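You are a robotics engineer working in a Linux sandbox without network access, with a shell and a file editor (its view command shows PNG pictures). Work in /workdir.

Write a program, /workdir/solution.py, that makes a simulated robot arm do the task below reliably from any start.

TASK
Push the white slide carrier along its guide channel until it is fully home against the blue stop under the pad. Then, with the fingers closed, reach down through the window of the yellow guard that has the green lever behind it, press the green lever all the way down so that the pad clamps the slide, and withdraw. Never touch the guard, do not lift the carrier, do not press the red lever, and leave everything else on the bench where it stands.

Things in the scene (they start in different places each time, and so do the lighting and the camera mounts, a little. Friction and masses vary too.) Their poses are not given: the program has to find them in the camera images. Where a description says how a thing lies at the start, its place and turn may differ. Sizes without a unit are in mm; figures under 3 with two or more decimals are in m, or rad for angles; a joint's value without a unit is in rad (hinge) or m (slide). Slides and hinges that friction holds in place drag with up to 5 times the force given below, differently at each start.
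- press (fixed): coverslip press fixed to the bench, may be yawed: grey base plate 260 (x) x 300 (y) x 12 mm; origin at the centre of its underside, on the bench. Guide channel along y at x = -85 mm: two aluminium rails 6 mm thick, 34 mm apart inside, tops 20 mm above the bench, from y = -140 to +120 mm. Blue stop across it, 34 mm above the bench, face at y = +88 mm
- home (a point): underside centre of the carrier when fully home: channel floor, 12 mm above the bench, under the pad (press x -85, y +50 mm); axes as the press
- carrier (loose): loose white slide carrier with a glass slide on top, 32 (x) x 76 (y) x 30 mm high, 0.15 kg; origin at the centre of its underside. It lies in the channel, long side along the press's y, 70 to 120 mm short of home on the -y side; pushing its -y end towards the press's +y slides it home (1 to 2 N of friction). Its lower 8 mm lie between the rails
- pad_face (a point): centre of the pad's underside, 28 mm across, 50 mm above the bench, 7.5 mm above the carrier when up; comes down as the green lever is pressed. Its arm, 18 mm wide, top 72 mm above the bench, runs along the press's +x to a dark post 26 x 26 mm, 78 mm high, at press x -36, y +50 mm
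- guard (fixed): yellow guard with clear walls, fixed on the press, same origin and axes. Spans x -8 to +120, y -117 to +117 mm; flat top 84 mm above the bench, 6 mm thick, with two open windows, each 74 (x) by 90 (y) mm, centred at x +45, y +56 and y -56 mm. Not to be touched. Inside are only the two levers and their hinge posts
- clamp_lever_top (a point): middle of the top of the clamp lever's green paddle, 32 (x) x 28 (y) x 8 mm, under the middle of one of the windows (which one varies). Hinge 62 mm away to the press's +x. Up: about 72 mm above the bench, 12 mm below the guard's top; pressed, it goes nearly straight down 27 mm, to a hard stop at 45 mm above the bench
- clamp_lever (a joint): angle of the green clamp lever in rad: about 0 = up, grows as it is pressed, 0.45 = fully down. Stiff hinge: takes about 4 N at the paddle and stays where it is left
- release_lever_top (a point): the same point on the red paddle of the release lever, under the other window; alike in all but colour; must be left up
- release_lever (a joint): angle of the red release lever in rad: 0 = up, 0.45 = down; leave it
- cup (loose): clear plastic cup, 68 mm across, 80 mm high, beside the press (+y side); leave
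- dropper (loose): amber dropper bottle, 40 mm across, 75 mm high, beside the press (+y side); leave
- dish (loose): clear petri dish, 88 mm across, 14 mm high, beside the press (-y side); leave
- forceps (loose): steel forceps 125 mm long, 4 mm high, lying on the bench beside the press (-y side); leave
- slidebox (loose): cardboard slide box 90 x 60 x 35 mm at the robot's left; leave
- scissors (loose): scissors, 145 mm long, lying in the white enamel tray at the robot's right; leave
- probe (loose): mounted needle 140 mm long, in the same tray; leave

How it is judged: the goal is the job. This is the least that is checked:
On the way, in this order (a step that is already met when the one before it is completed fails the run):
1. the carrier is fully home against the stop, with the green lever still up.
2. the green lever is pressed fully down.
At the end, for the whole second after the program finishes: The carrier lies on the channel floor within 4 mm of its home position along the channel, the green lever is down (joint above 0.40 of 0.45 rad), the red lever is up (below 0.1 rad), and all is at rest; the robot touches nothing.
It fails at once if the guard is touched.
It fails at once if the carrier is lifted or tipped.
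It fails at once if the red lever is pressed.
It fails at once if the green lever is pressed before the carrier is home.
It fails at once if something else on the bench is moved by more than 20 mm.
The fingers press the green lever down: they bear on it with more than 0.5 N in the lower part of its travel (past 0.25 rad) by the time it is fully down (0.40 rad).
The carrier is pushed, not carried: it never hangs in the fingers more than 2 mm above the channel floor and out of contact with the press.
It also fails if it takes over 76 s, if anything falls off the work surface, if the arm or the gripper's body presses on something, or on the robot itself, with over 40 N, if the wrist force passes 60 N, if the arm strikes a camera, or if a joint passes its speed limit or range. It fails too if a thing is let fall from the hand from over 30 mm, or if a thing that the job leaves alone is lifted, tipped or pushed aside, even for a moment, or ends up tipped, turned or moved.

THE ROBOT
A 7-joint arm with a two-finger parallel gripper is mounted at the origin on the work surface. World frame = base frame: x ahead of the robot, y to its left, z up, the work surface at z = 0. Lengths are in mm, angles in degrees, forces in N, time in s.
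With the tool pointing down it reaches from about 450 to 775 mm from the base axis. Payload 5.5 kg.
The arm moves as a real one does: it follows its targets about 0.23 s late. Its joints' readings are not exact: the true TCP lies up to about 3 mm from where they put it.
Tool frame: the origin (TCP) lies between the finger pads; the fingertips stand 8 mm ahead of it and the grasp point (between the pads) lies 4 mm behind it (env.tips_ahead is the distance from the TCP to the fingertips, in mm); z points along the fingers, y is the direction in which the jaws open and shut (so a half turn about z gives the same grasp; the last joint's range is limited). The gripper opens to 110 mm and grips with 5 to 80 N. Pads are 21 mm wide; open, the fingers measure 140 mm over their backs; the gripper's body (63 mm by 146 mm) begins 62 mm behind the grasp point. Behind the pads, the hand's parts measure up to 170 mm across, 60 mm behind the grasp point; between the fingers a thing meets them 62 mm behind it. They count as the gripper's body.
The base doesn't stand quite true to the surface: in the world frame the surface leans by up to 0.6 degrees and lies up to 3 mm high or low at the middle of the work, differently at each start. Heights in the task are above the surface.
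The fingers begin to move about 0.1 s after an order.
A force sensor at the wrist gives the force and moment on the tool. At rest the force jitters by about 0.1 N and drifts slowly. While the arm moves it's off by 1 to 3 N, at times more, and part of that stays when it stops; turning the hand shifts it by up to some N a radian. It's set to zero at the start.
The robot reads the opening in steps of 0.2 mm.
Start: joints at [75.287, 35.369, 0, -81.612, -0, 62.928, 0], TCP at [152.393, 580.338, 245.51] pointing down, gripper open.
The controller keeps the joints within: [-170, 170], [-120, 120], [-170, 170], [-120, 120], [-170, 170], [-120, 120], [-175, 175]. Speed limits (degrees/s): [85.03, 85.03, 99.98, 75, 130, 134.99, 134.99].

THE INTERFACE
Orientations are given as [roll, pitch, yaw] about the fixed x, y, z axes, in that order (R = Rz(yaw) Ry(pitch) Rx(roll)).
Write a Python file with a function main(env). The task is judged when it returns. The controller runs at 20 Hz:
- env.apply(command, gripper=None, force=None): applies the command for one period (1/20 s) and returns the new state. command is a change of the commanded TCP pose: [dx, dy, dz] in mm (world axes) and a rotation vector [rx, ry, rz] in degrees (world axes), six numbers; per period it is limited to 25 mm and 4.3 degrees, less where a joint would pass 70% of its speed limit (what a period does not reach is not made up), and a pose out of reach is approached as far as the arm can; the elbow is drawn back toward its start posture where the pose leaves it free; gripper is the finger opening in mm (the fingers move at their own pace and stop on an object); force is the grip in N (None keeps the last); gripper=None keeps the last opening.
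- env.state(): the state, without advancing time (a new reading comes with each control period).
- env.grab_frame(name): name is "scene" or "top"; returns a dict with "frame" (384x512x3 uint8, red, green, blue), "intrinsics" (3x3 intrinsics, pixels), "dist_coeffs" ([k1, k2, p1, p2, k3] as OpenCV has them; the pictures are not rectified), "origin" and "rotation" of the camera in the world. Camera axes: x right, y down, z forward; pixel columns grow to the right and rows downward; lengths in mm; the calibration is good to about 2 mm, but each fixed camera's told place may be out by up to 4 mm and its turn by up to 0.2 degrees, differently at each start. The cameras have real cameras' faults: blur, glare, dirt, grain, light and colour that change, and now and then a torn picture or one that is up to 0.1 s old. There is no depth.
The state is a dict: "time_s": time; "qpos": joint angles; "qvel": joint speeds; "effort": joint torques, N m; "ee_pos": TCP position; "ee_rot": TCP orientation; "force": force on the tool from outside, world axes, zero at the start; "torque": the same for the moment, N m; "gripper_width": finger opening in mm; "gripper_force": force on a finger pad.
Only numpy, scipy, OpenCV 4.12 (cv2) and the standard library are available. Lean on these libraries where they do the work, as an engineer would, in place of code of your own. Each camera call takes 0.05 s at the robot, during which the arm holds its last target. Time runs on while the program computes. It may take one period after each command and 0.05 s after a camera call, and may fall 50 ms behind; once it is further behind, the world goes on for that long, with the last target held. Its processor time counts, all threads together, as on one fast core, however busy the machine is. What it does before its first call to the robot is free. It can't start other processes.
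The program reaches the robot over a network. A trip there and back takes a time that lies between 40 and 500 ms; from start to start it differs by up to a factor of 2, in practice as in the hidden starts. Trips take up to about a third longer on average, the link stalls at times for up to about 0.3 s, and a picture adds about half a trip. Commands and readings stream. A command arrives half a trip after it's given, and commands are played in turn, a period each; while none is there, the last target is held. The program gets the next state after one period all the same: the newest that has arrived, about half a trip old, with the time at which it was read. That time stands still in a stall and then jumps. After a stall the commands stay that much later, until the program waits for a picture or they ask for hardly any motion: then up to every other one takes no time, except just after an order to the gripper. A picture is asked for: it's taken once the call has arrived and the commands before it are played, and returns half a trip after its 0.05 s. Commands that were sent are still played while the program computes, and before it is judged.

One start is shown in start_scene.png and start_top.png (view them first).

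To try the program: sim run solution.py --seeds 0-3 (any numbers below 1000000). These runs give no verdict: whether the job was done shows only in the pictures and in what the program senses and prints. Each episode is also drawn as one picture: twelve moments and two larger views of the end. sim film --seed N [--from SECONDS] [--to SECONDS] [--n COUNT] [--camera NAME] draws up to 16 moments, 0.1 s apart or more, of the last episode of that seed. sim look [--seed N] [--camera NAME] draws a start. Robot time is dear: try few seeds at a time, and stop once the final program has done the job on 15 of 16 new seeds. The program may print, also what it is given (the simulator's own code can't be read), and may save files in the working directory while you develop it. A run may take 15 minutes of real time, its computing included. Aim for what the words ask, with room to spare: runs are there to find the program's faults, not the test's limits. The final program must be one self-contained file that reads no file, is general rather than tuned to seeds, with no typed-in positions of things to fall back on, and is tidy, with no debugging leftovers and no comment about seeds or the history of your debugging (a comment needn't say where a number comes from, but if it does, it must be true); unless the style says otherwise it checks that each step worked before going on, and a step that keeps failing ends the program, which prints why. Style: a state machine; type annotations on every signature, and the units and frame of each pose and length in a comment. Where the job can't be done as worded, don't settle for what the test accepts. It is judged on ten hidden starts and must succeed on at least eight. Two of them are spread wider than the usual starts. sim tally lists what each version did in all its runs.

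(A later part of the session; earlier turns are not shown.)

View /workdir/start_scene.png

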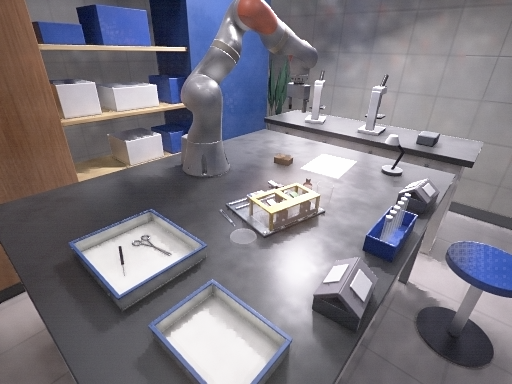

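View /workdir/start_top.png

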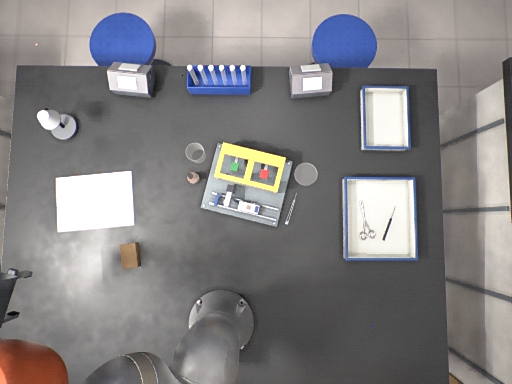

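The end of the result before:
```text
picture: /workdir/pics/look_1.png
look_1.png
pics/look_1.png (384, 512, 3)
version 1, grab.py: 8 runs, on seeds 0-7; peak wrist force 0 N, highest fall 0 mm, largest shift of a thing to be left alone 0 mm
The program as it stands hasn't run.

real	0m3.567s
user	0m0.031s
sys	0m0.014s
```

```bash
cd /workdir; mkdir -p looks; for s in $(seq 100 147); do f=$(sim look --seed $s --camera top | awk '{print $2}'); mv $f looks/t$s.png; done; python3 -c "
import cv2,glob,numpy as np
T=[cv2.resize(cv2.imread(f)[105:255,140:310],None,fx=1.45,fy=1.45,interpolation=cv2.INTER_CUBIC) for f in sorted(glob.glob('looks/t*'))]
cv2.imwrite('m.png',np.vstack([np.hstack(T[i:i+8]) for i in range(0,48,8)]))"
```

View /workdir/m.png

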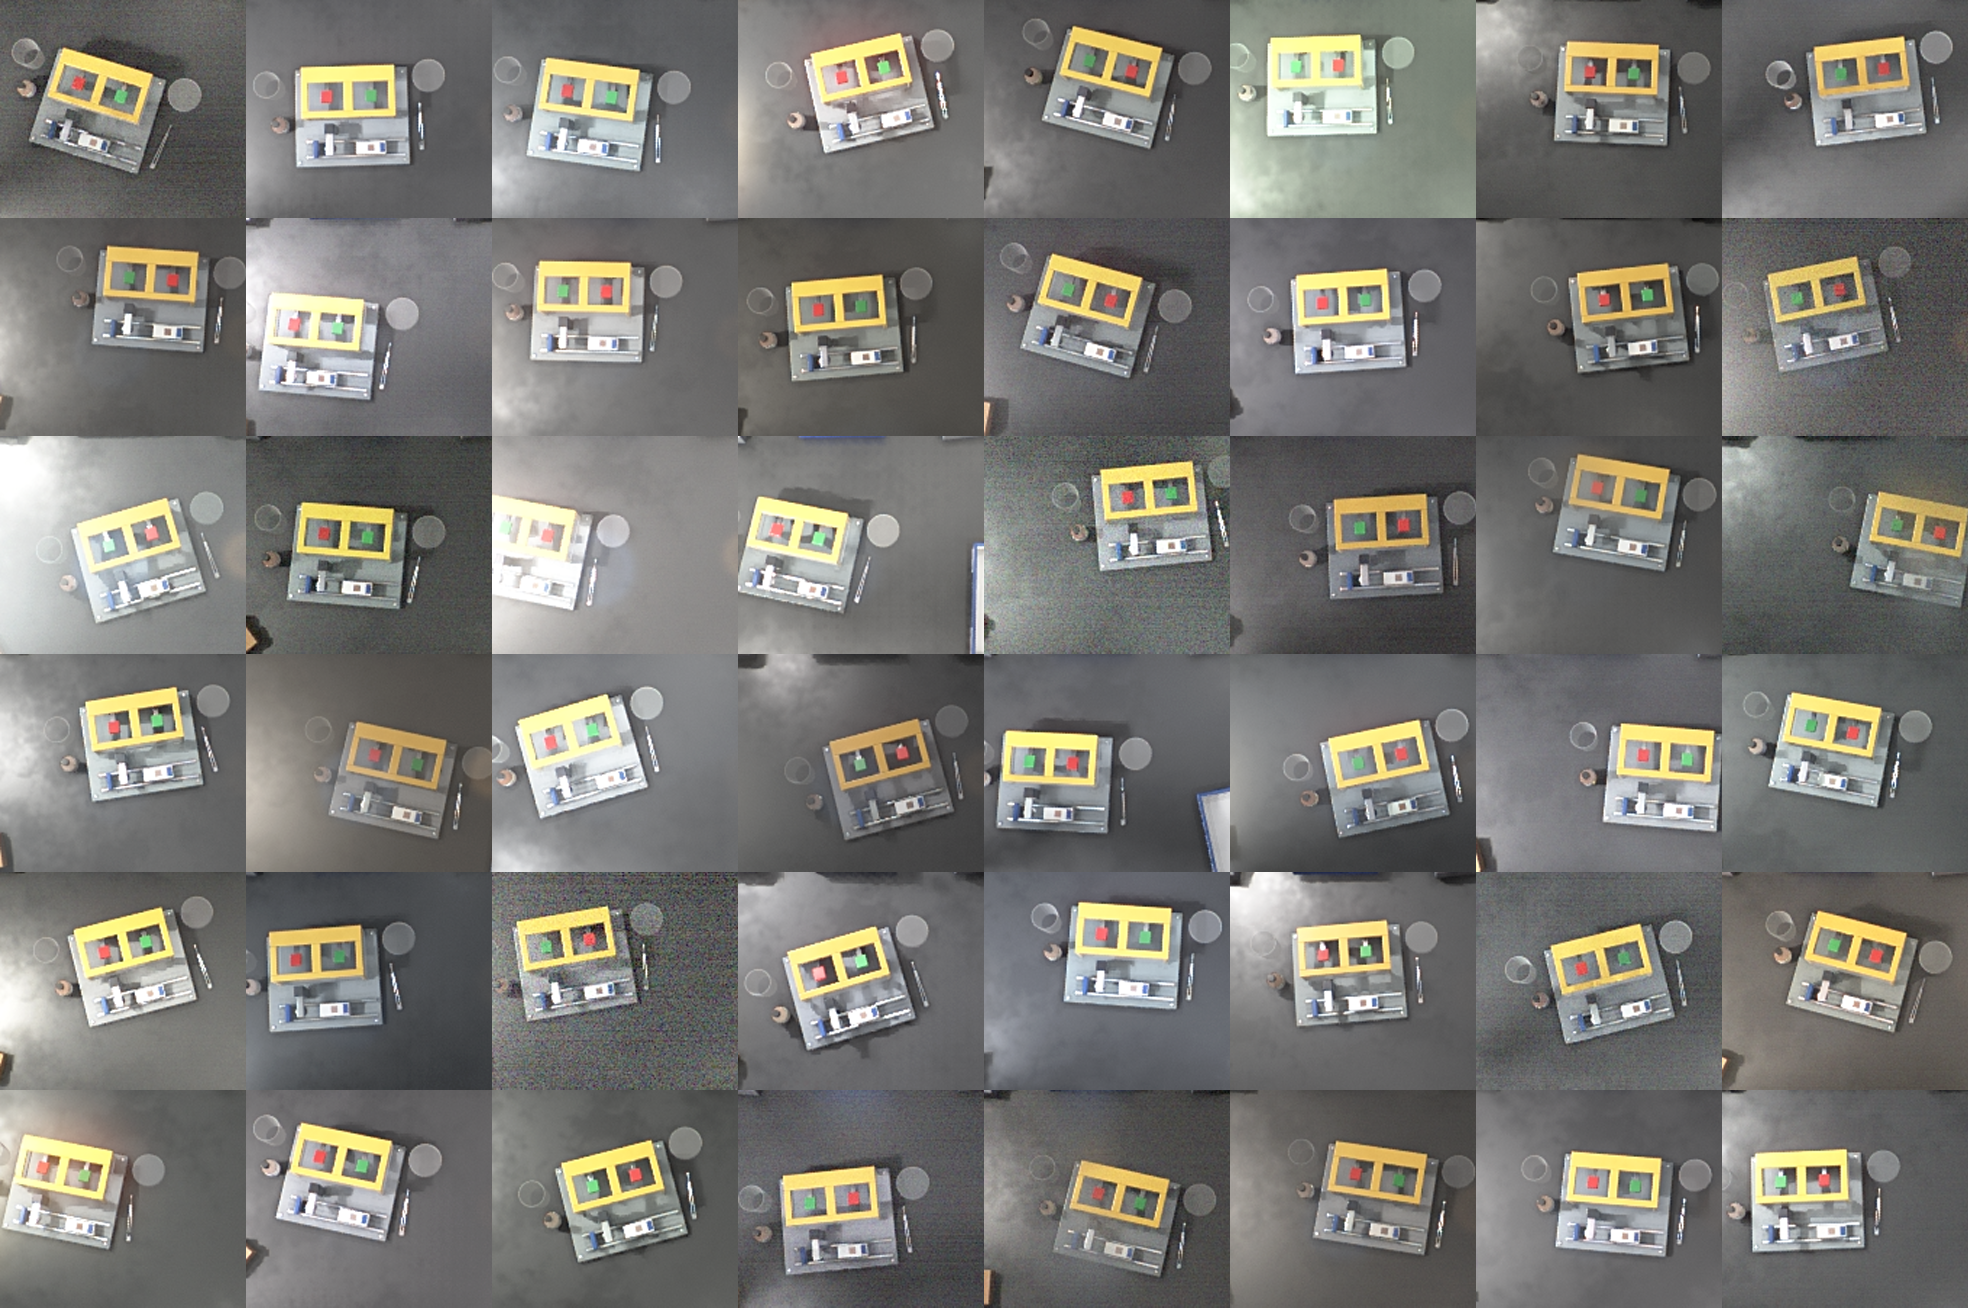

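```bash
cd /workdir; cat > vis.py <<'E'
import numpy as np, cv2
from scipy.spatial.transform import Rotation
from scipy.optimize import least_squares
from scipy.special import ndtr
def rot(a): return Rotation.from_euler('z',a,degrees=True).as_matrix()
def sample(c,P):
    Rm=Rotation.from_euler('xyz',c['rotation'],degrees=True).as_matrix()
    uv=cv2.projectPoints((P.reshape(-1,3)-c['origin'])@Rm,np.zeros(3),np.zeros(3),c['intrinsics'],c['dist_coeffs'])[0]
    return cv2.remap(c['frame'].astype(np.float32),uv.reshape(*P.shape[:2],2).astype(np.float32),None,cv2.INTER_LINEAR,borderMode=cv2.BORDER_REPLICATE)
def grid(xs,ys,z):
    X,Y=np.meshgrid(xs,ys,indexing='ij'); return np.dstack([X,Y,np.full_like(X,z,dtype=float)])
def box(P,cx,cy,sx,sy,b=2.5):
    return ndtr((sx/2-abs(P[...,0]-cx))/b)*ndtr((sy/2-abs(P[...,1]-cy))/b)
def guard(P): return box(P,56,0,128,234)-box(P,45,56,74,90)-box(P,45,-56,74,90)
def yel(im): return np.minimum(im[...,0],im[...,1])-im[...,2]
def find(c):
    W=grid(np.arange(250,950,4.),np.arange(-450,450,4.),84)
    Y=yel(sample(c,W))
    T=grid(np.arange(-144,145,4.),np.arange(-144,145,4.),0)
    best=(-1,)
    for a in range(-180,180,5):
        t=guard(T@rot(a)+[56,0,0]).astype(np.float32)
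        _,s,_,(j,i)=cv2.minMaxLoc(cv2.matchTemplate(Y,t,cv2.TM_CCOEFF_NORMED))
        if s>best[0]: best=(s,a,W[i+36,j+36]-rot(a)@[56,0,84])
    s,a,o=best
    P=grid(np.arange(-24,137,2.),np.arange(-134,135,2.),84)@rot(a).T+o
    Y=yel(sample(c,P)).ravel(); P=P.reshape(-1,3)
    def res(p):
        L=(P-[p[0],p[1],0])@rot(p[2]); g=guard(L); u=L[:,0]/100; v=L[:,1]/100
        A=np.c_[g,g*u,g*v,np.ones_like(g),u,v]
        return Y-A@np.linalg.lstsq(A,Y,rcond=None)[0]
    r=least_squares(res,[o[0],o[1],a])
    return r.x,s,np.sqrt(1-r.fun.var()/Y.var())
def load():
    import pickle,glob
    out=[]
    for f in sorted(glob.glob('data/g*.pkl')):
        d=pickle.load(open(f,'rb'))['top']; c=dict(d[0]); c['frame']=np.median([x['frame'] for x in d],0); out.append((f,c))
    for f in sorted(glob.glob('looks/t*')):
        c=dict(out[0][1]); c['origin']=np.array([375,-165,1218.]); c['rotation']=np.array([-174.5,0,-90]); c['frame']=cv2.imread(f)[...,::-1]; out.append((f,c))
    return out
if __name__=='__main__':
    import time
    T=[]
    for f,c in load():
        t=time.process_time();p,s,s2=find(c); print(f,p.round(1),round(s,2),round(s2,2),round(time.process_time()-t,2))
        im=sample(c,grid(np.arange(-120,-50,1.),np.arange(-150,130,1.),42)@rot(p[2]).T+[p[0],p[1],0])
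        T.append(cv2.resize(im[...,::-1],None,fx=1.4,fy=1.4))
    T+= [T[0]*0]*4
    cv2.imwrite('m.png',np.vstack([np.hstack(T[i:i+5]) for i in range(0,60,5)]))
E
python3 vis.py
```

View /workdir/m.png

```text
data/g0_68184794.pkl [549.6 -22.9   2.9] 0.96 0.99 0.57
data/g1_64033464.pkl [576.7  59.8 -14.1] 0.97 0.99 0.78
data/g2_73213205.pkl [523.7 -16.1  15.1] 0.96 0.97 0.71
data/g3_72997424.pkl [524.8 -53.2 -16.9] 0.92 0.97 0.71
data/g4_70527802.pkl [580.1   9.9 -14.5] 0.97 0.99 0.77
data/g5_88557073.pkl [592.5 157.3  -7. ] 0.8 0.9 0.84
data/g6_66938719.pkl [518.5 -87.9  -4.3] 0.97 0.99 0.71
data/g7_71191631.pkl [563.2 -13.9  -9.4] 0.97 0.99 0.7
looks/t100.png [543.3  38.6 -17. ] 0.95 0.97 0.76
looks/t101.png [524.6  15.2   1.8] 0.96 0.98 0.75
looks/t102.png [531.   36.9  -7.8] 0.94 0.97 0.79
looks/t103.png [587.4 -50.2  13.3] 0.97 0.99 0.75
looks/t104.png [604.6 -31.3 -14.4] 0.98 0.99 0.7
looks/t105.png [603.2  57.7   1.7] 0.93 0.95 0.88
looks/t106.png [585.3 -65.4  -2.4] 0.96 0.99 0.77
looks/t107.png [589.9 -84.1   6.8] 0.96 0.99 0.76
looks/t108.png [ 616.9 -101.7   -4.2] 0.98 0.99 0.74
looks/t109.png [493.7 103.2  -4.6] 0.89 0.95 0.79
looks/t110.png [584.3  45.3  -1.3] 0.96 0.99 0.77
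looks/t111.png [540.6  15.8   5. ] 0.98 0.99 0.77
looks/t112.png [576.3  23.  -15.4] 0.96 0.97 0.76
looks/t113.png [557.  -14.3   4. ] 0.97 0.98 0.74
looks/t114.png [ 567.9 -108.4    6.4] 0.97 0.99 0.76
looks/t115.png [577.9  25.4  11.6] 0.96 0.98 0.77
looks/t116.png [507.1 -66.8  16.3] 0.91 0.97 0.8
looks/t117.png [516.8  28.2  -4.6] 0.97 0.99 0.76
looks/t118.png [528.7 201.  -11.5] 0.83 0.93 0.75
looks/t119.png [522.5 136.1 -11.8] 0.95 0.97 0.81
looks/t120.png [ 621.  -147.2    5.6] 0.97 0.98 0.77
looks/t121.png [ 539.5 -110.6    3.4] 0.96 0.99 0.77
looks/t122.png [631.2 -77.6  -9.9] 0.95 0.97 0.73
looks/t123.png [ 533.9 -213.6  -10.8] 0.94 0.98 0.72
looks/t124.png [593.5 -73.6   9.2] 0.97 0.98 0.76
looks/t125.png [500.5 -93.4 -12.2] 0.95 0.99 0.8
looks/t126.png [563.7  63.7  16.7] 0.94 0.95 0.85
looks/t127.png [504.1 -98.1  14.9] 0.97 0.99 0.71
looks/t128.png [493.6 110.5  -2.9] 0.96 0.98 0.77
looks/t129.png [ 504.1 -113.    11.8] 0.97 0.99 0.76
looks/t130.png [ 506.8 -199.8   -4.7] 0.97 0.99 0.71
looks/t131.png [579.4   7.9 -10.5] 0.97 0.98 0.74
looks/t132.png [581.  -51.5  14.7] 0.97 0.98 0.77
looks/t133.png [550.8  94.6   4.3] 0.97 0.99 0.79
looks/t134.png [590.6  79.1   9.8] 0.96 0.97 0.76
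looks/t135.png [528.2   5.1  16.6] 0.97 0.99 0.77
looks/t136.png [610.  -72.8  -4. ] 0.96 0.97 0.79
looks/t137.png [563.9 -16.    4.9] 0.95 0.98 0.77
looks/t138.png [537.8 -55.7  14. ] 0.97 0.99 0.77
looks/t139.png [571.7 -48.1 -14.7] 0.98 0.99 0.73
looks/t140.png [563.5 128.  -10.9] 0.91 0.96 0.75
looks/t141.png [590.4  47.9 -11.9] 0.96 0.98 0.75
looks/t142.png [540.4 -44.7  14.9] 0.98 0.98 0.7
looks/t143.png [488.   35.1   5.8] 0.97 0.99 0.73
looks/t144.png [494.4 -55.4 -12.8] 0.95 0.97 0.83
looks/t145.png [548.7 -89.2  -8.8] 0.97 0.99 0.74
looks/t146.png [529.8 -69.4  -4.7] 0.97 0.97 0.71
looks/t147.png [538.   72.1   2.3] 0.95 0.98 0.79
[ WARN:0@15.467] global loadsave.cpp:1063 imwrite_ Unsupported depth image for selected encoder is fallbacked to CV_8U.
```

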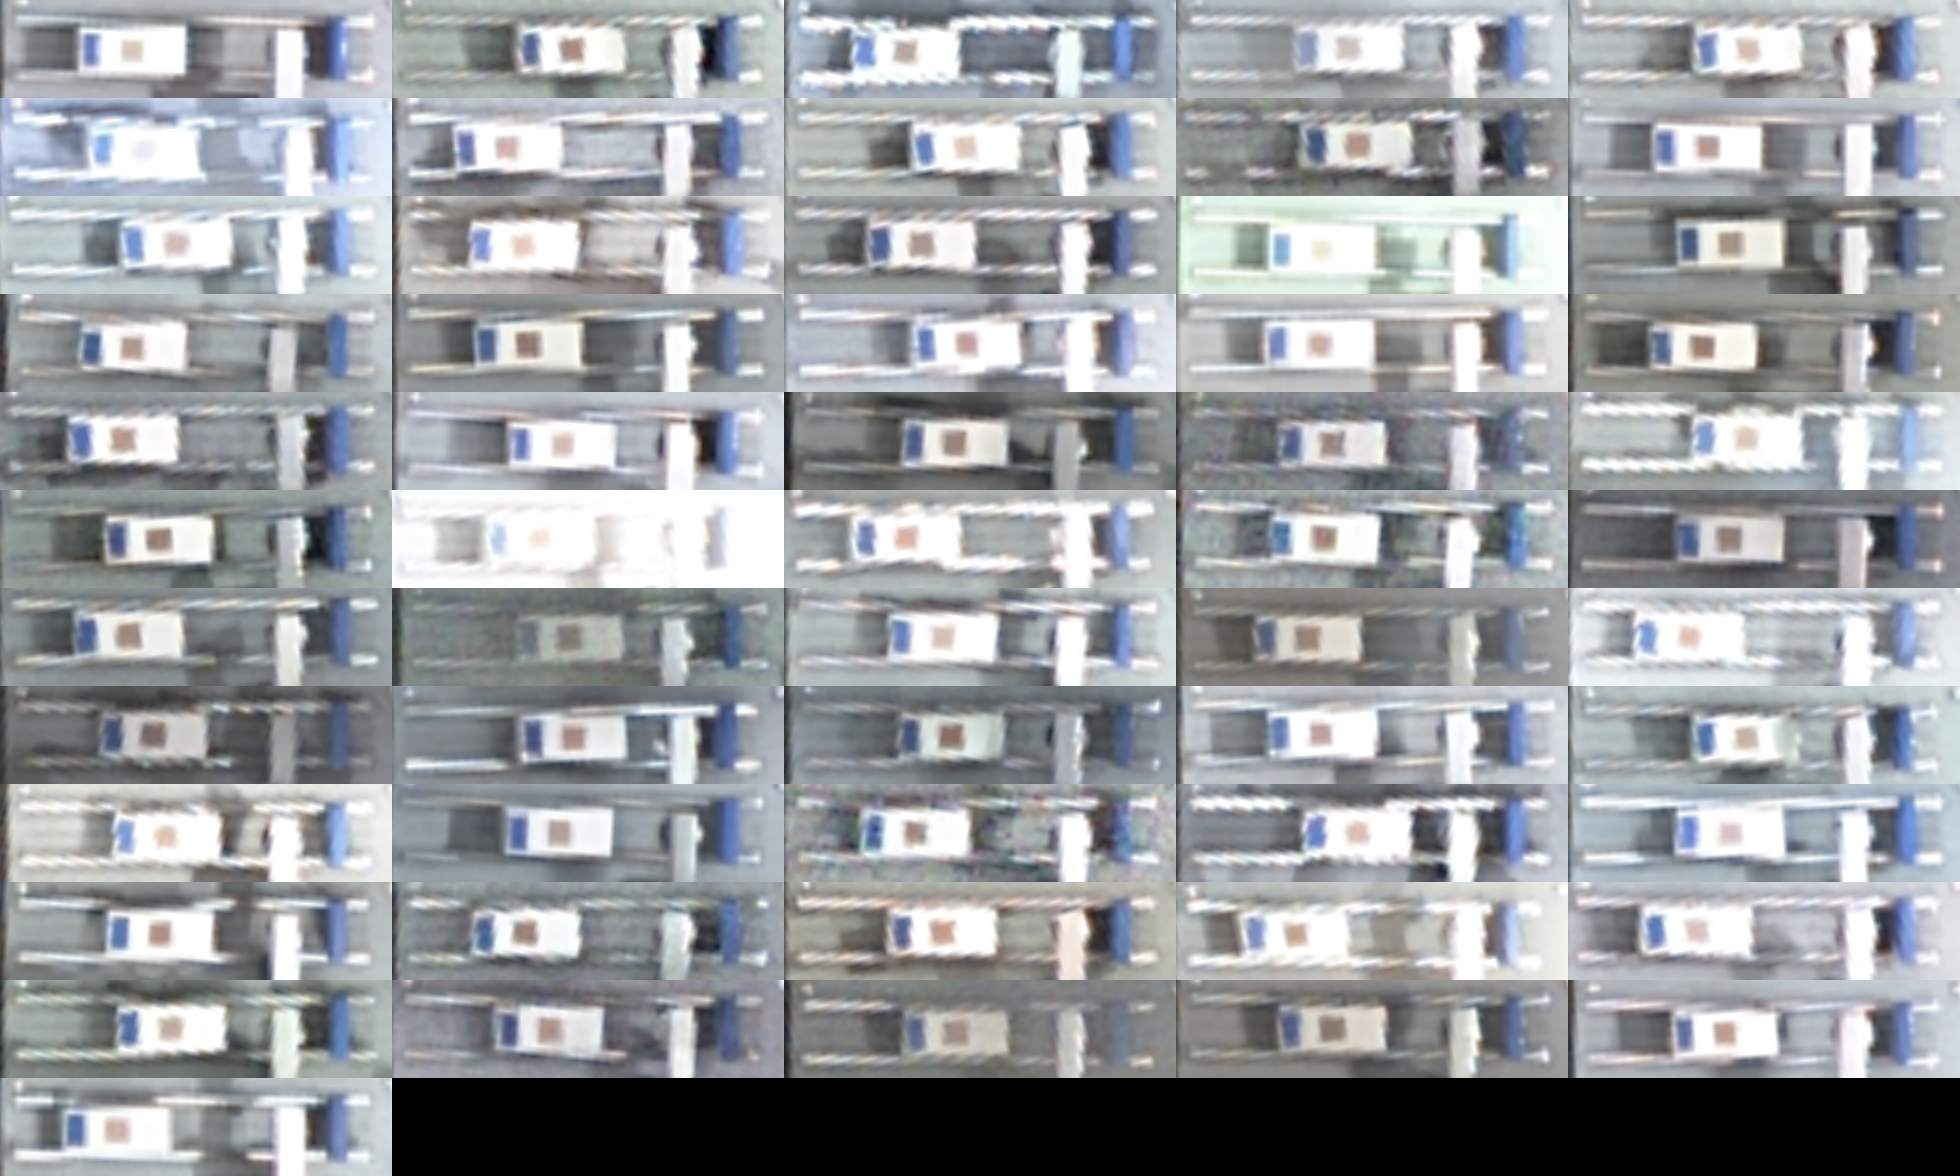

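```bash
cd /workdir; sed '/^def load/,$d' vis.py > exp.py; cat >> exp.py <<'E'
import pickle
def main(env):
    log=[]
    env.apply(np.zeros(6),gripper=0,force=40)
    fs=[env.grab_frame('top') for _ in range(3)]; c=dict(fs[0]); c['frame']=np.median([f['frame'] for f in fs],0)
    p,_,_=find(c); Rp=rot(p[2]); o=np.array([p[0],p[1],0]); W=lambda *v: Rp@np.array(v,float)+o
    ys=np.arange(-140,60,1.)
    im=sample(c,grid(np.arange(-93,-76,2.),ys,42)@Rp.T+o).mean(0)
    end=ys[np.argmax(cv2.blur(im[:,2]-im[:,0],(1,11)))]-8.5
    print(p,end)
    s=env.state(); cmd=[s['ee_pos'].copy(),Rotation.from_euler('xyz',s['ee_rot'],degrees=True)]
    Rt=Rotation.from_euler('xyz',[180,0,p[2]+180],degrees=True)
    def step(P,R=None,tag=''):
        R=R or cmd[1]
        s=env.apply(np.r_[P-cmd[0],(R*cmd[1].inv()).as_rotvec(degrees=True)]); cmd[:]=[P,R]
        log.append((tag,s['time_s'],Rp.T@(P-o),Rp.T@(s['ee_pos']-o),Rp.T@s['force'],s['torque'],s['gripper_width'],s['qpos'])); return s
    def hold(n,tag='hold'):
        for i in range(n): s=step(cmd[0],tag=tag)
        return s
    def move(P,T,R=None,polar=False):
        a=cmd[0]; R0=cmd[1]; rv=((R or R0)*R0.inv()).as_rotvec(); n=int(T*20)
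        for i in range(1,n+1):
            u=(1-np.cos(np.pi*i/n))/2; Q=a+(P-a)*u
            if polar:
                z=np.exp(np.log(complex(*a[:2]))*(1-u)+np.log(complex(*P[:2]))*u); Q[:2]=z.real,z.imag
            step(Q,Rotation.from_rotvec(rv*u)*R0,'move')
    def guarded(d,dist,v,F,tag):
        f0=hold(1)['force']
        for i in range(int(dist/v*20)):
            s=step(cmd[0]+d*v/20,tag=tag)
            if -(s['force']-f0)@d>F: break
    move(W(-85,end-35,140),3.5,Rt,True); hold(20)
    move(W(-85,end-35,38),2); hold(20)
    move(W(-85,-18,38),(-18-end+35)/20); hold(10)
    guarded(Rp[:,1],35,2.5,8,'push'); hold(30)
    move(cmd[0]-Rp[:,1]*20,1); move(cmd[0]+[0,0,100],1.5)
    g=[ (lambda m:m[1]-m[0])(sample(c,grid(np.arange(37,54,2.),np.arange(y-8,y+9,2.),72)@Rp.T+o).mean((0,1))) for y in(-56,56)]
    y=(-56,56)[np.argmax(g)]
    move(W(45,y,138),2); hold(15); move(W(45,y,90),1.5); hold(15)
    guarded(np.array([0,0,-1.]),48,3,25,'press'); hold(20)
    move(W(45,y,150),2); hold(20)
    pickle.dump(log,open('log.pkl','wb'))
E
sim run exp.py --seeds 0; python3 -c "
import pickle,numpy as np
np.set_printoptions(precision=2,suppress=True,linewidth=200)
L=pickle.load(open('log.pkl','rb'))
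for i,l in enumerate(L):
    if i%5==0: print(l[0],round(l[1],2),l[2],l[3],l[4],round(l[6],1),round(l[7][3]))
"
```

```text
seed 0: ran (46.68 s, 0.17 s of it while the program computed)
  peaks (forces smoothed over 0.04 s; joint_speed as a share of its limit): {'wrist_N': 56.33, 'joint_speed': 0.39}
  printed:
    [524.80567252 -53.24479489 -16.85246612] -64.5
seed 0 drawn, picture: /workdir/pics/film_9_0.png
1 run
move 1.33 [-539.61  498.33  245.46] [-540.08  498.4   245.5 ] [-0.05  0.03 -0.02] 0.4 -82
move 1.57 [-522.73  495.28  243.62] [-540.07  498.42  245.5 ] [-0.05 -0.02 -0.  ] 0.4 -82
move 1.81 [-483.33  486.23  239.22] [-536.57  497.8   245.1 ] [-0.85  0.35 -0.34] 0.4 -82
move 2.08 [-425.47  467.66  232.49] [-515.96  493.93  242.85] [-0.95  0.24 -0.19] 0.4 -83
move 2.33 [-355.53  435.78  223.77] [-472.94  483.39  238.  ] [-0.74  1.8   0.27] 0.4 -85
move 2.58 [-281.6   388.18  213.49] [-415.63  463.93  231.23] [-0.87  0.24  0.45] 0.4 -88
move 2.83 [-212.21  325.32  202.18] [-346.81  431.15  222.56] [-0.44  1.4   0.18] 0.4 -91
move 3.08 [-154.58  250.94  190.39] [-272.18  381.04  211.96] [1.1  2.57 1.07] 0.4 -95
move 3.33 [-113.04  171.3   178.72] [-206.59  319.5   201.06] [ 3.09 -0.75 -0.5 ] 0.4 -98
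move 3.58 [-88.27  93.64 167.76] [-150.57  244.96  189.34] [ 2.28 -0.6  -0.18] 0.4 -102
move 3.8 [-77.72  24.51 158.05] [-113.8   173.67  178.94] [ 2.54 -0.79  0.77] 0.4 -105
move 4.07 [-76.77 -31.35 150.08] [-87.62  91.55 167.33] [ 2.09 -1.57  1.42] 0.4 -109
move 4.33 [-80.29 -71.2  144.25] [-77.37  21.37 157.51] [ 0.99 -1.36  0.16] 0.4 -111
move 4.58 [-83.92 -93.9  140.85] [-76.84 -34.54 149.57] [ 1.87 -1.62 -0.46] 0.4 -113
hold 4.83 [-85.  -99.5 140. ] [-80.27 -71.26 144.2 ] [ 1.59 -1.56 -0.76] 0.4 -115
hold 5.07 [-85.  -99.5 140. ] [-83.57 -92.02 141.11] [ 1.59 -2.08 -0.88] 0.4 -115
hold 5.33 [-85.  -99.5 140. ] [-84.81 -98.56 140.13] [ 1.4  -1.23 -0.21] 0.4 -116
hold 5.58 [-85.  -99.5 140. ] [-84.99 -99.39 140.  ] [ 1.38 -1.1  -0.05] 0.4 -116
move 5.83 [-85.   -99.5  139.84] [-85.   -99.49 139.99] [ 1.4  -1.07 -0.07] 0.4 -116
move 6.05 [-85.   -99.5  134.44] [-85.   -99.49 140.  ] [ 1.39 -1.12 -0.01] 0.4 -116
move 6.33 [-85.   -99.5  122.12] [-84.99 -99.51 138.97] [ 1.26 -1.33  0.44] 0.4 -116
move 6.58 [-85.   -99.5  104.76] [-84.97 -99.52 132.35] [ 1.11 -1.49  0.2 ] 0.4 -116
move 6.83 [-85.  -99.5  85. ] [-84.92 -99.53 119.57] [ 1.66 -1.35  0.46] 0.4 -116
move 7.06 [-85.   -99.5   65.85] [-84.91 -99.57 104.02] [ 1.19 -1.32  0.48] 0.4 -116
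move 7.31 [-85.   -99.5   50.22] [-84.87 -99.58  84.69] [ 1.51 -0.99  0.17] 0.4 -116
move 7.56 [-85.  -99.5  40.5] [-84.92 -99.57  66.01] [ 1.55 -0.7  -0.24] 0.4 -116
hold 7.83 [-85.  -99.5  38. ] [-84.94 -99.56  49.62] [ 1.38 -0.85 -0.12] 0.4 -116
hold 8.06 [-85.  -99.5  38. ] [-85.02 -99.53  41.44] [ 1.4  -0.89 -0.41] 0.4 -116
hold 8.33 [-85.  -99.5  38. ] [-85.02 -99.47  38.39] [ 1.47 -1.43  0.15] 0.4 -116
hold 8.57 [-85.  -99.5  38. ] [-84.99 -99.49  38.05] [ 1.35 -1.2   0.16] 0.4 -116
move 8.8 [-85.   -99.47  38.  ] [-85.01 -99.52  38.  ] [ 1.36 -1.2   0.19] 0.4 -116
move 9.07 [-85.  -98.4  38. ] [-85.02 -99.48  37.99] [ 1.35 -1.2   0.05] 0.4 -116
move 9.32 [-85.   -95.85  38.  ] [-85.02 -99.3   37.98] [ 1.36 -1.16  0.17] 0.4 -116
move 9.58 [-85.  -91.9  38. ] [-84.99 -97.93  38.  ] [ 1.44 -1.29  0.1 ] 0.4 -116
move 9.83 [-85.   -86.71  38.  ] [-85.   -95.24  37.99] [ 1.4  -1.33  0.19] 0.4 -116
move 10.07 [-85.   -80.48  38.  ] [-84.99 -91.32  38.  ] [ 1.19 -1.04 -0.01] 0.4 -116
move 10.32 [-85.   -73.43  38.  ] [-84.99 -86.11  38.  ] [ 1.6  -1.31  0.06] 0.4 -116
move 10.58 [-85.   -65.83  38.  ] [-85.02 -79.62  37.97] [ 1.39 -1.94  0.32] 0.4 -116
move 10.82 [-85.   -57.96  38.  ] [-84.98 -73.03  37.99] [ 1.32 -2.23  0.52] 0.4 -116
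move 11.08 [-85.   -50.12  38.  ] [-84.97 -64.92  38.  ] [ 1.44 -2.    0.03] 0.4 -116
move 11.32 [-85.   -42.61  38.  ] [-84.96 -57.34  38.  ] [ 0.9  -2.08  0.32] 0.4 -116
move 11.56 [-85.  -35.7  38. ] [-84.95 -50.08  38.01] [ 1.15 -1.85  0.67] 0.4 -115
move 11.83 [-85.   -29.66  38.  ] [-84.97 -41.9   38.01] [ 1.26 -1.93  0.33] 0.4 -115
move 12.07 [-85.  -24.7  38. ] [-85.   -35.57  37.99] [ 1.59 -1.71  0.31] 0.4 -115
move 12.32 [-85.   -21.03  38.  ] [-84.94 -29.44  38.03] [ 1.18 -1.31  0.54] 0.4 -115
move 12.58 [-85.   -18.76  38.  ] [-85.   -24.42  37.99] [ 1.4  -1.39  0.47] 0.4 -115
move 12.83 [-85. -18.  38.] [-84.97 -20.96  38.  ] [ 1.26 -1.56  0.76] 0.4 -115
hold 13.08 [-85. -18.  38.] [-85.   -18.84  37.99] [ 1.7  -1.54  0.73] 0.4 -115
hold 13.32 [-85. -18.  38.] [-84.99 -18.17  38.01] [ 1.48 -1.81  0.46] 0.4 -115
push 13.57 [-85.  -17.5  38. ] [-84.96 -18.05  38.02] [ 1.25 -1.71  0.5 ] 0.4 -115
push 13.81 [-85.   -16.88  38.  ] [-84.99 -17.93  38.  ] [ 1.21 -1.8   0.53] 0.4 -115
push 14.06 [-85.   -16.25  38.  ] [-84.98 -17.5   38.01] [ 1.24 -1.54  0.61] 0.4 -115
push 14.32 [-85.   -15.63  38.  ] [-85.   -16.85  37.99] [ 1.3  -1.6   0.54] 0.4 -115
push 14.57 [-85. -15.  38.] [-84.99 -16.25  37.99] [ 1.32 -1.77  0.66] 0.4 -115
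push 14.82 [-85.   -14.38  38.  ] [-85.   -15.64  37.99] [ 1.25 -1.72  0.55] 0.4 -115
push 15.08 [-85.   -13.75  38.  ] [-85.01 -14.95  37.99] [ 1.16 -1.59  0.54] 0.4 -115
push 15.31 [-85.   -13.13  38.  ] [-84.98 -14.36  38.01] [ 1.21 -1.79  0.5 ] 0.4 -115
push 15.57 [-85.  -12.5  38. ] [-84.98 -13.73  37.99] [ 1.32 -1.96  0.63] 0.4 -115
push 15.81 [-85.   -11.88  38.  ] [-84.99 -13.17  38.  ] [ 1.43 -1.78  0.52] 0.4 -114
push 16.08 [-85.   -11.25  38.  ] [-84.98 -12.49  37.99] [ 1.49 -1.79  0.5 ] 0.4 -114
push 16.31 [-85.   -10.63  38.  ] [-85.01 -11.89  38.  ] [ 1.34 -1.82  0.56] 0.4 -114
push 16.58 [-85. -10.  38.] [-85.   -11.19  37.98] [ 1.33 -1.63  0.45] 0.4 -114
push 16.82 [-85.    -9.38  38.  ] [-84.99 -10.61  38.  ] [ 1.4  -1.55  0.54] 0.4 -114
push 17.04 [-85.    -8.75  38.  ] [-84.98 -10.09  38.02] [ 1.35 -1.87  0.61] 0.4 -114
push 17.31 [-85.    -8.13  38.  ] [-84.99  -9.33  37.99] [ 1.23 -1.76  0.43] 0.4 -114
push 17.57 [-85.   -7.5  38. ] [-85.01  -8.6   37.98] [ 1.22 -1.81  0.36] 0.4 -114
push 17.82 [-85.    -6.88  38.  ] [-84.99  -8.08  37.99] [ 1.43 -1.78  0.4 ] 0.4 -114
push 18.07 [-85.    -6.25  38.  ] [-84.99  -7.48  38.  ] [ 1.37 -1.63  0.58] 0.4 -114
push 18.33 [-85.    -5.63  38.  ] [-85.01  -6.83  38.  ] [ 1.5  -1.82  0.45] 0.4 -114
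push 18.57 [-85.  -5.  38.] [-85.02  -6.26  38.  ] [ 1.3  -1.71  0.69] 0.4 -114
push 18.82 [-85.    -4.38  38.  ] [-85.03  -5.62  37.98] [ 1.24 -1.55  0.47] 0.4 -114
push 19.08 [-85.    -3.75  38.  ] [-84.96  -4.96  38.01] [ 1.37 -1.81  0.36] 0.4 -114
push 19.33 [-85.    -3.13  38.  ] [-85.01  -4.34  38.  ] [ 1.28 -1.81  0.25] 0.4 -114
push 19.57 [-85.   -2.5  38. ] [-84.97  -3.74  38.01] [ 1.55 -1.66  0.4 ] 0.4 -114
push 19.81 [-85.    -1.88  38.  ] [-84.99  -3.14  38.  ] [ 1.53 -1.59  0.53] 0.4 -114
push 20.08 [-85.    -1.25  38.  ] [-85.04  -2.78  37.99] [ 0.68 -8.43  3.32] 0.4 -114
hold 20.32 [-85.  -1.  38.] [-85.13  -2.62  37.99] [  0.08 -15.95   6.51] 0.4 -114
hold 20.58 [-85.  -1.  38.] [-85.18  -2.45  37.99] [ -0.4  -23.95   9.47] 0.4 -114
hold 20.81 [-85.  -1.  38.] [-85.21  -2.53  38.  ] [ -0.49 -27.19  10.31] 0.4 -114
hold 21.04 [-85.  -1.  38.] [-85.21  -2.53  37.98] [ -0.43 -27.53  10.44] 0.4 -114
hold 21.32 [-85.  -1.  38.] [-85.19  -2.51  38.  ] [ -0.42 -27.52  10.24] 0.4 -114
hold 21.57 [-85.  -1.  38.] [-85.22  -2.49  37.98] [ -0.35 -27.51  10.47] 0.4 -114
move 21.82 [-85.    -2.09  38.  ] [-85.18  -2.52  38.  ] [ -0.39 -27.53  10.46] 0.4 -114
move 22.05 [-85.    -7.91  38.  ] [-85.2   -2.5   37.98] [ -0.4  -27.2   10.39] 0.4 -114
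move 22.15 [-85.   -15.54  38.  ] [-85.2   -2.6   37.98] [ -0.51 -21.92   8.86] 0.4 -114
move 22.57 [-85.   -20.51  38.  ] [-85.01  -6.98  38.  ] [ 1.34 -0.86  0.25] 0.4 -114
move 22.82 [-85.   -21.    40.45] [-84.99 -12.47  38.  ] [ 1.56 -0.47 -0.15] 0.4 -114
move 23.08 [-85.   -21.    54.54] [-84.98 -18.57  38.01] [ 1.11 -1.34  0.14] 0.4 -115
move 23.33 [-85.  -21.   77.6] [-85.05 -20.65  40.54] [ 1.29 -0.88 -0.36] 0.4 -115
move 23.57 [-85.   -21.   103.45] [-84.96 -20.94  52.05] [ 1.95 -0.89 -0.55] 0.4 -115
move 23.81 [-85.   -21.   125.16] [-84.88 -20.95  71.32] [ 2.08 -0.63 -0.46] 0.4 -115
move 24.06 [-85.   -21.   136.91] [-84.79 -20.98  96.08] [ 0.93 -0.83 -0.73] 0.4 -115
move 24.32 [-83.2  -19.94 138.  ] [-84.83 -20.98 119.96] [ 1.32 -1.25  1.37] 0.4 -115
move 24.58 [-72.59 -13.65 138.  ] [-84.93 -21.   132.43] [ 1.35 -0.93  0.53] 0.4 -115
move 24.82 [-53.96  -2.62 138.  ] [-84.6  -20.78 136.92] [ 0.79 -1.25 -0.12] 0.4 -115
move 25.07 [-30.17  11.48 138.  ] [-78.94 -17.47 137.87] [ 1.28 -1.26 -0.13] 0.4 -114
move 25.33 [ -4.83  26.49 138.  ] [-64.56  -8.99 137.98] [ 0.46 -1.77  0.03] 0.4 -111
move 25.57 [ 18.21  40.13 138.  ] [-44.5    2.82 138.01] [ 1.91 -1.51 -0.37] 0.4 -107
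move 25.82 [ 35.42  50.33 138.  ] [-21.01  16.71 138.03] [ 0.94 -1.61 -0.14] 0.4 -103
move 26.08 [ 44.2   55.53 138.  ] [  4.92  32.12 138.  ] [ 1.13 -1.64  0.92] 0.4 -97
hold 26.33 [ 45.  56. 138.] [ 25.4   44.25 138.01] [ 2.04 -1.35  0.12] 0.4 -93
hold 26.58 [ 45.  56. 138.] [ 38.95  52.34 138.  ] [ 1.72 -1.19  0.15] 0.4 -90
hold 26.82 [ 45.  56. 138.] [ 43.96  55.41 138.01] [ 1.22 -1.35 -0.11] 0.4 -89
move 26.92 [ 45.    56.   136.83] [ 44.51  55.71 138.  ] [ 1.35 -1.13 -0.05] 0.4 -89
move 27.32 [ 45.    56.   130.06] [ 44.99  55.96 137.98] [ 1.44 -1.03  0.03] 0.4 -89
move 27.55 [ 45.    56.   118.99] [ 45.02  56.06 136.98] [ 1.34 -0.98 -0.  ] 0.4 -89
move 27.82 [ 45.    56.   106.58] [ 45.03  56.   130.72] [ 1.29 -1.06  0.37] 0.4 -89
move 28.08 [45.   56.   96.16] [ 45.06  56.   120.09] [ 1.84 -1.02  0.35] 0.4 -89
move 28.32 [45.   56.   90.52] [ 45.04  56.   108.54] [ 1.19 -0.87  0.22] 0.4 -89
hold 28.42 [45. 56. 90.] [ 45.01  56.   104.32] [ 0.84 -1.36  0.48] 0.4 -89
hold 28.83 [45. 56. 90.] [45.   55.97 91.93] [ 1.34 -1.24 -0.26] 0.4 -89
hold 29.08 [45. 56. 90.] [44.97 56.03 90.33] [ 1.3  -1.04  0.15] 0.4 -89
press 29.3 [45.  56.  89.7] [44.99 55.97 90.04] [ 1.35 -1.09  0.03] 0.4 -89
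press 29.55 [45.   56.   88.95] [44.98 56.01 89.98] [ 1.34 -1.1   0.05] 0.4 -89
press 29.83 [45.  56.  88.2] [44.98 55.99 89.55] [ 1.34 -0.99  0.01] 0.4 -89
press 30.07 [45.   56.   87.45] [45.   55.98 88.87] [ 1.45 -1.07  0.15] 0.4 -89
press 30.33 [45.  56.  86.7] [44.99 56.02 88.11] [ 1.31 -1.1   0.24] 0.4 -89
press 30.57 [45.   56.   85.95] [45.   55.98 87.52] [ 1.47 -1.23  0.22] 0.4 -89
press 30.83 [45.  56.  85.2] [44.98 55.97 86.55] [ 1.56 -0.89  0.18] 0.4 -89
press 31.07 [45.   56.   84.45] [44.99 56.05 85.83] [ 1.36 -1.21  0.21] 0.4 -89
press 31.33 [45.  56.  83.7] [44.99 56.   85.06] [ 1.49 -1.03  0.3 ] 0.4 -89
press 31.55 [45.   56.   82.95] [45.01 56.01 84.42] [ 1.49 -1.07  0.31] 0.4 -89
press 31.82 [45.  56.  82.2] [44.99 55.99 83.61] [ 1.58 -0.97  0.29] 0.4 -89
press 32.06 [45.   56.   81.45] [44.96 56.   82.96] [ 0.03 -1.06  3.41] 0.4 -89
press 32.33 [45.  56.  80.7] [44.87 56.02 82.27] [-1.11 -1.28  3.48] 0.4 -89
press 32.58 [45.   56.   79.95] [44.85 56.01 81.36] [-1.1  -1.12  3.61] 0.4 -89
press 32.83 [45.  56.  79.2] [44.84 56.01 80.6 ] [-1.19 -1.21  3.59] 0.4 -89
press 33.08 [45.   56.   78.45] [44.85 56.   79.9 ] [-1.18 -1.03  3.61] 0.4 -89
press 33.33 [45.  56.  77.7] [44.85 56.02 79.12] [-1.24 -1.04  3.59] 0.4 -89
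press 33.58 [45.   56.   76.95] [44.82 56.03 78.39] [-1.19 -0.86  3.48] 0.4 -89
press 33.83 [45.  56.  76.2] [44.79 56.03 77.62] [-1.48 -0.91  3.48] 0.4 -89
press 34.08 [45.   56.   75.45] [44.82 56.07 76.9 ] [-1.33 -0.96  3.43] 0.4 -89
press 34.33 [45.  56.  74.7] [44.84 56.06 76.15] [-1.57 -0.91  3.3 ] 0.4 -89
press 34.58 [45.   56.   73.95] [44.83 56.03 75.41] [-1.32 -1.21  3.39] 0.4 -89
press 34.83 [45.  56.  73.2] [44.81 56.04 74.65] [-1.38 -0.88  3.49] 0.4 -89
press 35.05 [45.   56.   72.45] [44.82 56.04 73.97] [-1.29 -0.99  3.22] 0.4 -89
press 35.31 [45.  56.  71.7] [44.85 56.02 73.22] [-1.64 -1.04  3.55] 0.4 -89
press 35.57 [45.   56.   70.95] [44.79 56.04 72.41] [-1.54 -1.13  3.27] 0.4 -89
press 35.83 [45.  56.  70.2] [44.78 55.99 71.63] [-1.91 -0.89  3.17] 0.4 -89
press 36.08 [45.   56.   69.45] [44.83 56.04 70.9 ] [-1.77 -0.99  3.51] 0.4 -89
press 36.33 [45.  56.  68.7] [44.72 56.03 70.09] [-2.24 -0.93  3.39] 0.4 -89
press 36.57 [45.   56.   67.95] [44.74 56.03 69.4 ] [-2.52 -0.86  4.06] 0.4 -89
press 36.83 [45.  56.  67.2] [44.72 56.04 68.63] [-2.79 -0.88  4.2 ] 0.4 -89
press 37.06 [45.   56.   66.45] [44.68 56.05 67.92] [-2.85 -0.87  4.01] 0.4 -89
press 37.33 [45.  56.  65.7] [44.75 56.03 67.13] [-2.64 -1.04  4.22] 0.4 -89
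press 37.58 [45.   56.   64.95] [44.71 56.04 66.39] [-2.75 -1.03  4.03] 0.4 -89
press 37.83 [45.  56.  64.2] [44.69 56.03 65.58] [-2.84 -0.93  4.12] 0.4 -89
press 38.08 [45.   56.   63.45] [44.74 56.05 64.9 ] [-2.29 -1.11  3.82] 0.4 -89
press 38.31 [45.  56.  62.7] [44.8  56.06 64.22] [-1.93 -0.97  3.84] 0.4 -89
press 38.58 [45.   56.   61.95] [44.81 56.04 63.42] [-1.76 -0.89  3.95] 0.4 -89
press 38.81 [45.  56.  61.2] [44.8  56.05 62.71] [-1.59 -0.85  3.8 ] 0.4 -89
press 39.08 [45.   56.   60.45] [44.84 56.07 61.92] [-1.29 -0.64  3.72] 0.4 -89
press 39.3 [45.  56.  59.7] [44.89 56.02 61.27] [-1.07 -0.71  3.79] 0.4 -89
press 39.58 [45.   56.   58.95] [44.91 56.08 60.42] [-0.62 -0.69  3.86] 0.4 -89
press 39.83 [45.  56.  58.2] [44.97 56.08 59.7 ] [ 0.04 -0.65  3.89] 0.4 -89
press 40.08 [45.   56.   57.45] [45.06 56.04 58.98] [ 0.4  -0.79  3.84] 0.4 -89
press 40.32 [45.  56.  56.7] [45.1  56.06 58.3 ] [ 1.01 -0.77  3.99] 0.4 -89
press 40.58 [45.   56.   55.95] [45.17 56.06 57.52] [ 1.75 -0.71  4.03] 0.4 -89
press 40.83 [45.  56.  55.2] [45.27 56.08 56.87] [ 0.42 -1.05 10.7 ] 0.4 -89
press 41.08 [45.   56.   54.45] [45.31 56.09 56.46] [-3.48 -2.18 24.25] 0.4 -89
hold 41.31 [45.  56.  54.3] [45.4  56.11 56.09] [-7.37 -3.12 37.91] 0.4 -89
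hold 41.57 [45.  56.  54.3] [45.46 56.12 55.76] [-11.44  -4.29  51.23] 0.4 -89
hold 41.83 [45.  56.  54.3] [45.48 56.16 55.69] [-12.62  -4.5   54.19] 0.4 -89
hold 42.08 [45.  56.  54.3] [45.45 56.15 55.65] [-12.63  -4.54  54.48] 0.4 -89
move 42.32 [45.   56.   56.64] [45.49 56.12 55.69] [-12.67  -4.56  54.5 ] 0.4 -89
move 42.57 [45.   56.   65.76] [45.42 56.11 55.75] [-11.45  -4.35  48.31] 0.4 -89
move 42.82 [45.   56.   80.43] [45.06 56.02 57.97] [ 1.73 -0.52 -0.73] 0.4 -89
move 43.08 [45.  56.  98.4] [45.   56.02 68.  ] [ 1.16 -0.89  0.03] 0.4 -89
move 43.33 [ 45.    56.   116.94] [45.01 56.   82.85] [ 1.36 -1.09  0.52] 0.4 -89
move 43.58 [ 45.    56.   133.23] [ 45.06  56.03 100.04] [ 1.71 -0.96 -0.66] 0.4 -89
move 43.83 [ 45.    56.   144.78] [ 45.06  56.02 118.64] [ 1.33 -1.2   0.22] 0.4 -89
move 44.08 [ 45.    56.   149.85] [ 45.06  56.01 134.13] [ 1.25 -1.16  0.35] 0.4 -89
hold 44.32 [ 45.  56. 150.] [ 45.06  56.01 142.84] [ 1.19 -0.98 -0.08] 0.4 -89
hold 44.55 [ 45.  56. 150.] [ 45.04  56.02 148.2 ] [ 1.46 -1.2   0.04] 0.4 -88
hold 44.83 [ 45.  56. 150.] [ 45.03  56.01 149.83] [ 1.18 -1.03 -0.09] 0.4 -88
hold 45.08 [ 45.  56. 150.] [ 44.98  56.   149.95] [ 1.3  -1.11 -0.01] 0.4 -88
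```

View /workdir/pics/film_9_0.png

```bash
cd /workdir; sim film --seed 0 --from 20 --to 41.5 --n 2; sim film --seed 0 --from 20 --to 41.5 --n 2 --camera x
```

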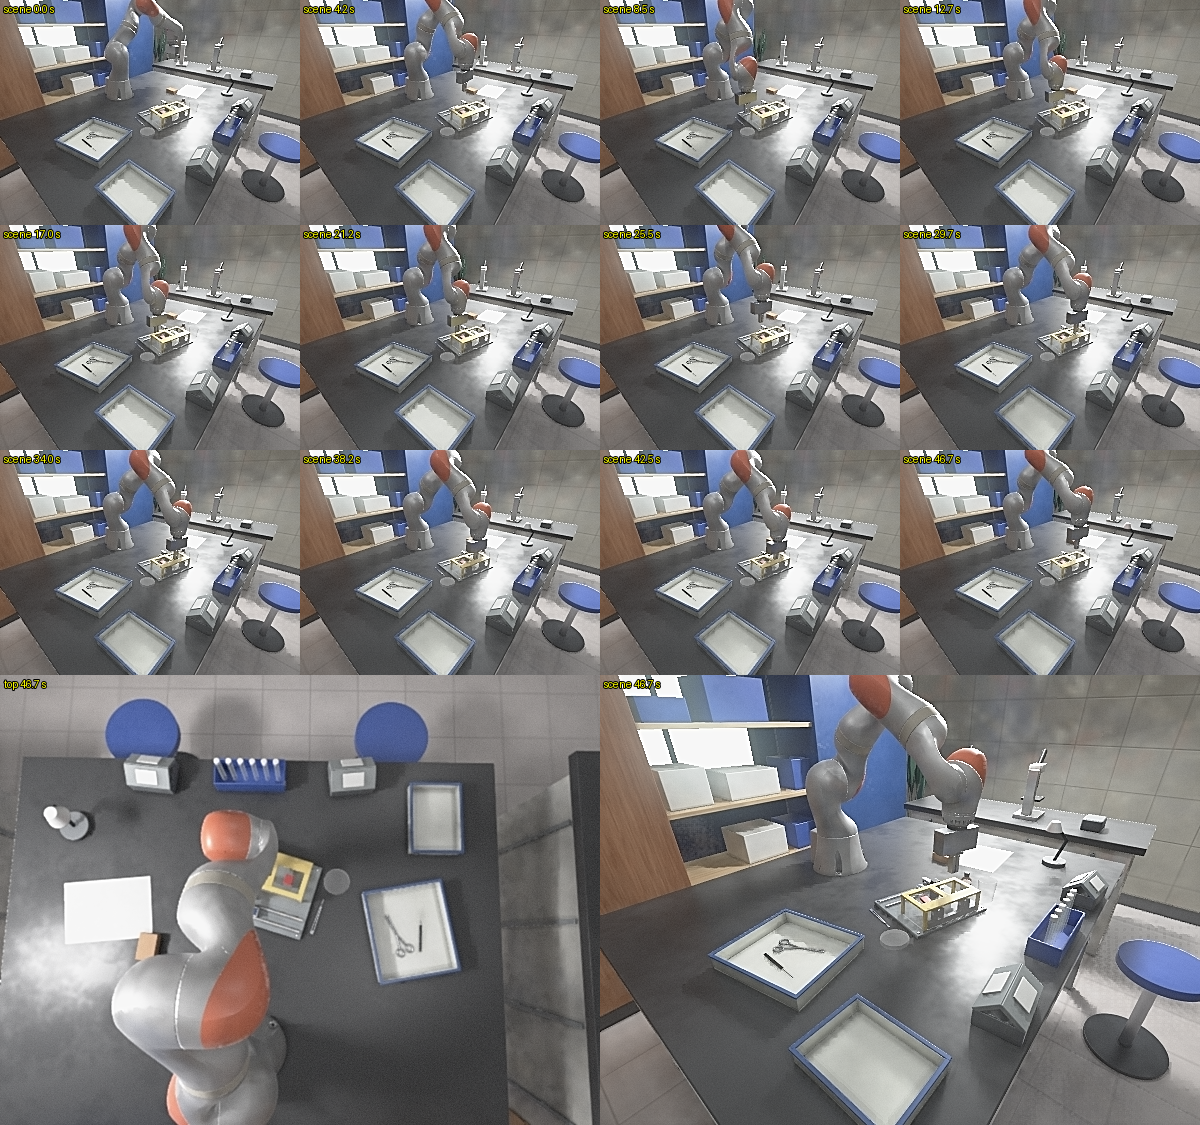

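```text
picture: /workdir/pics/part_0_0.png
refused: cameras: scene, top
```

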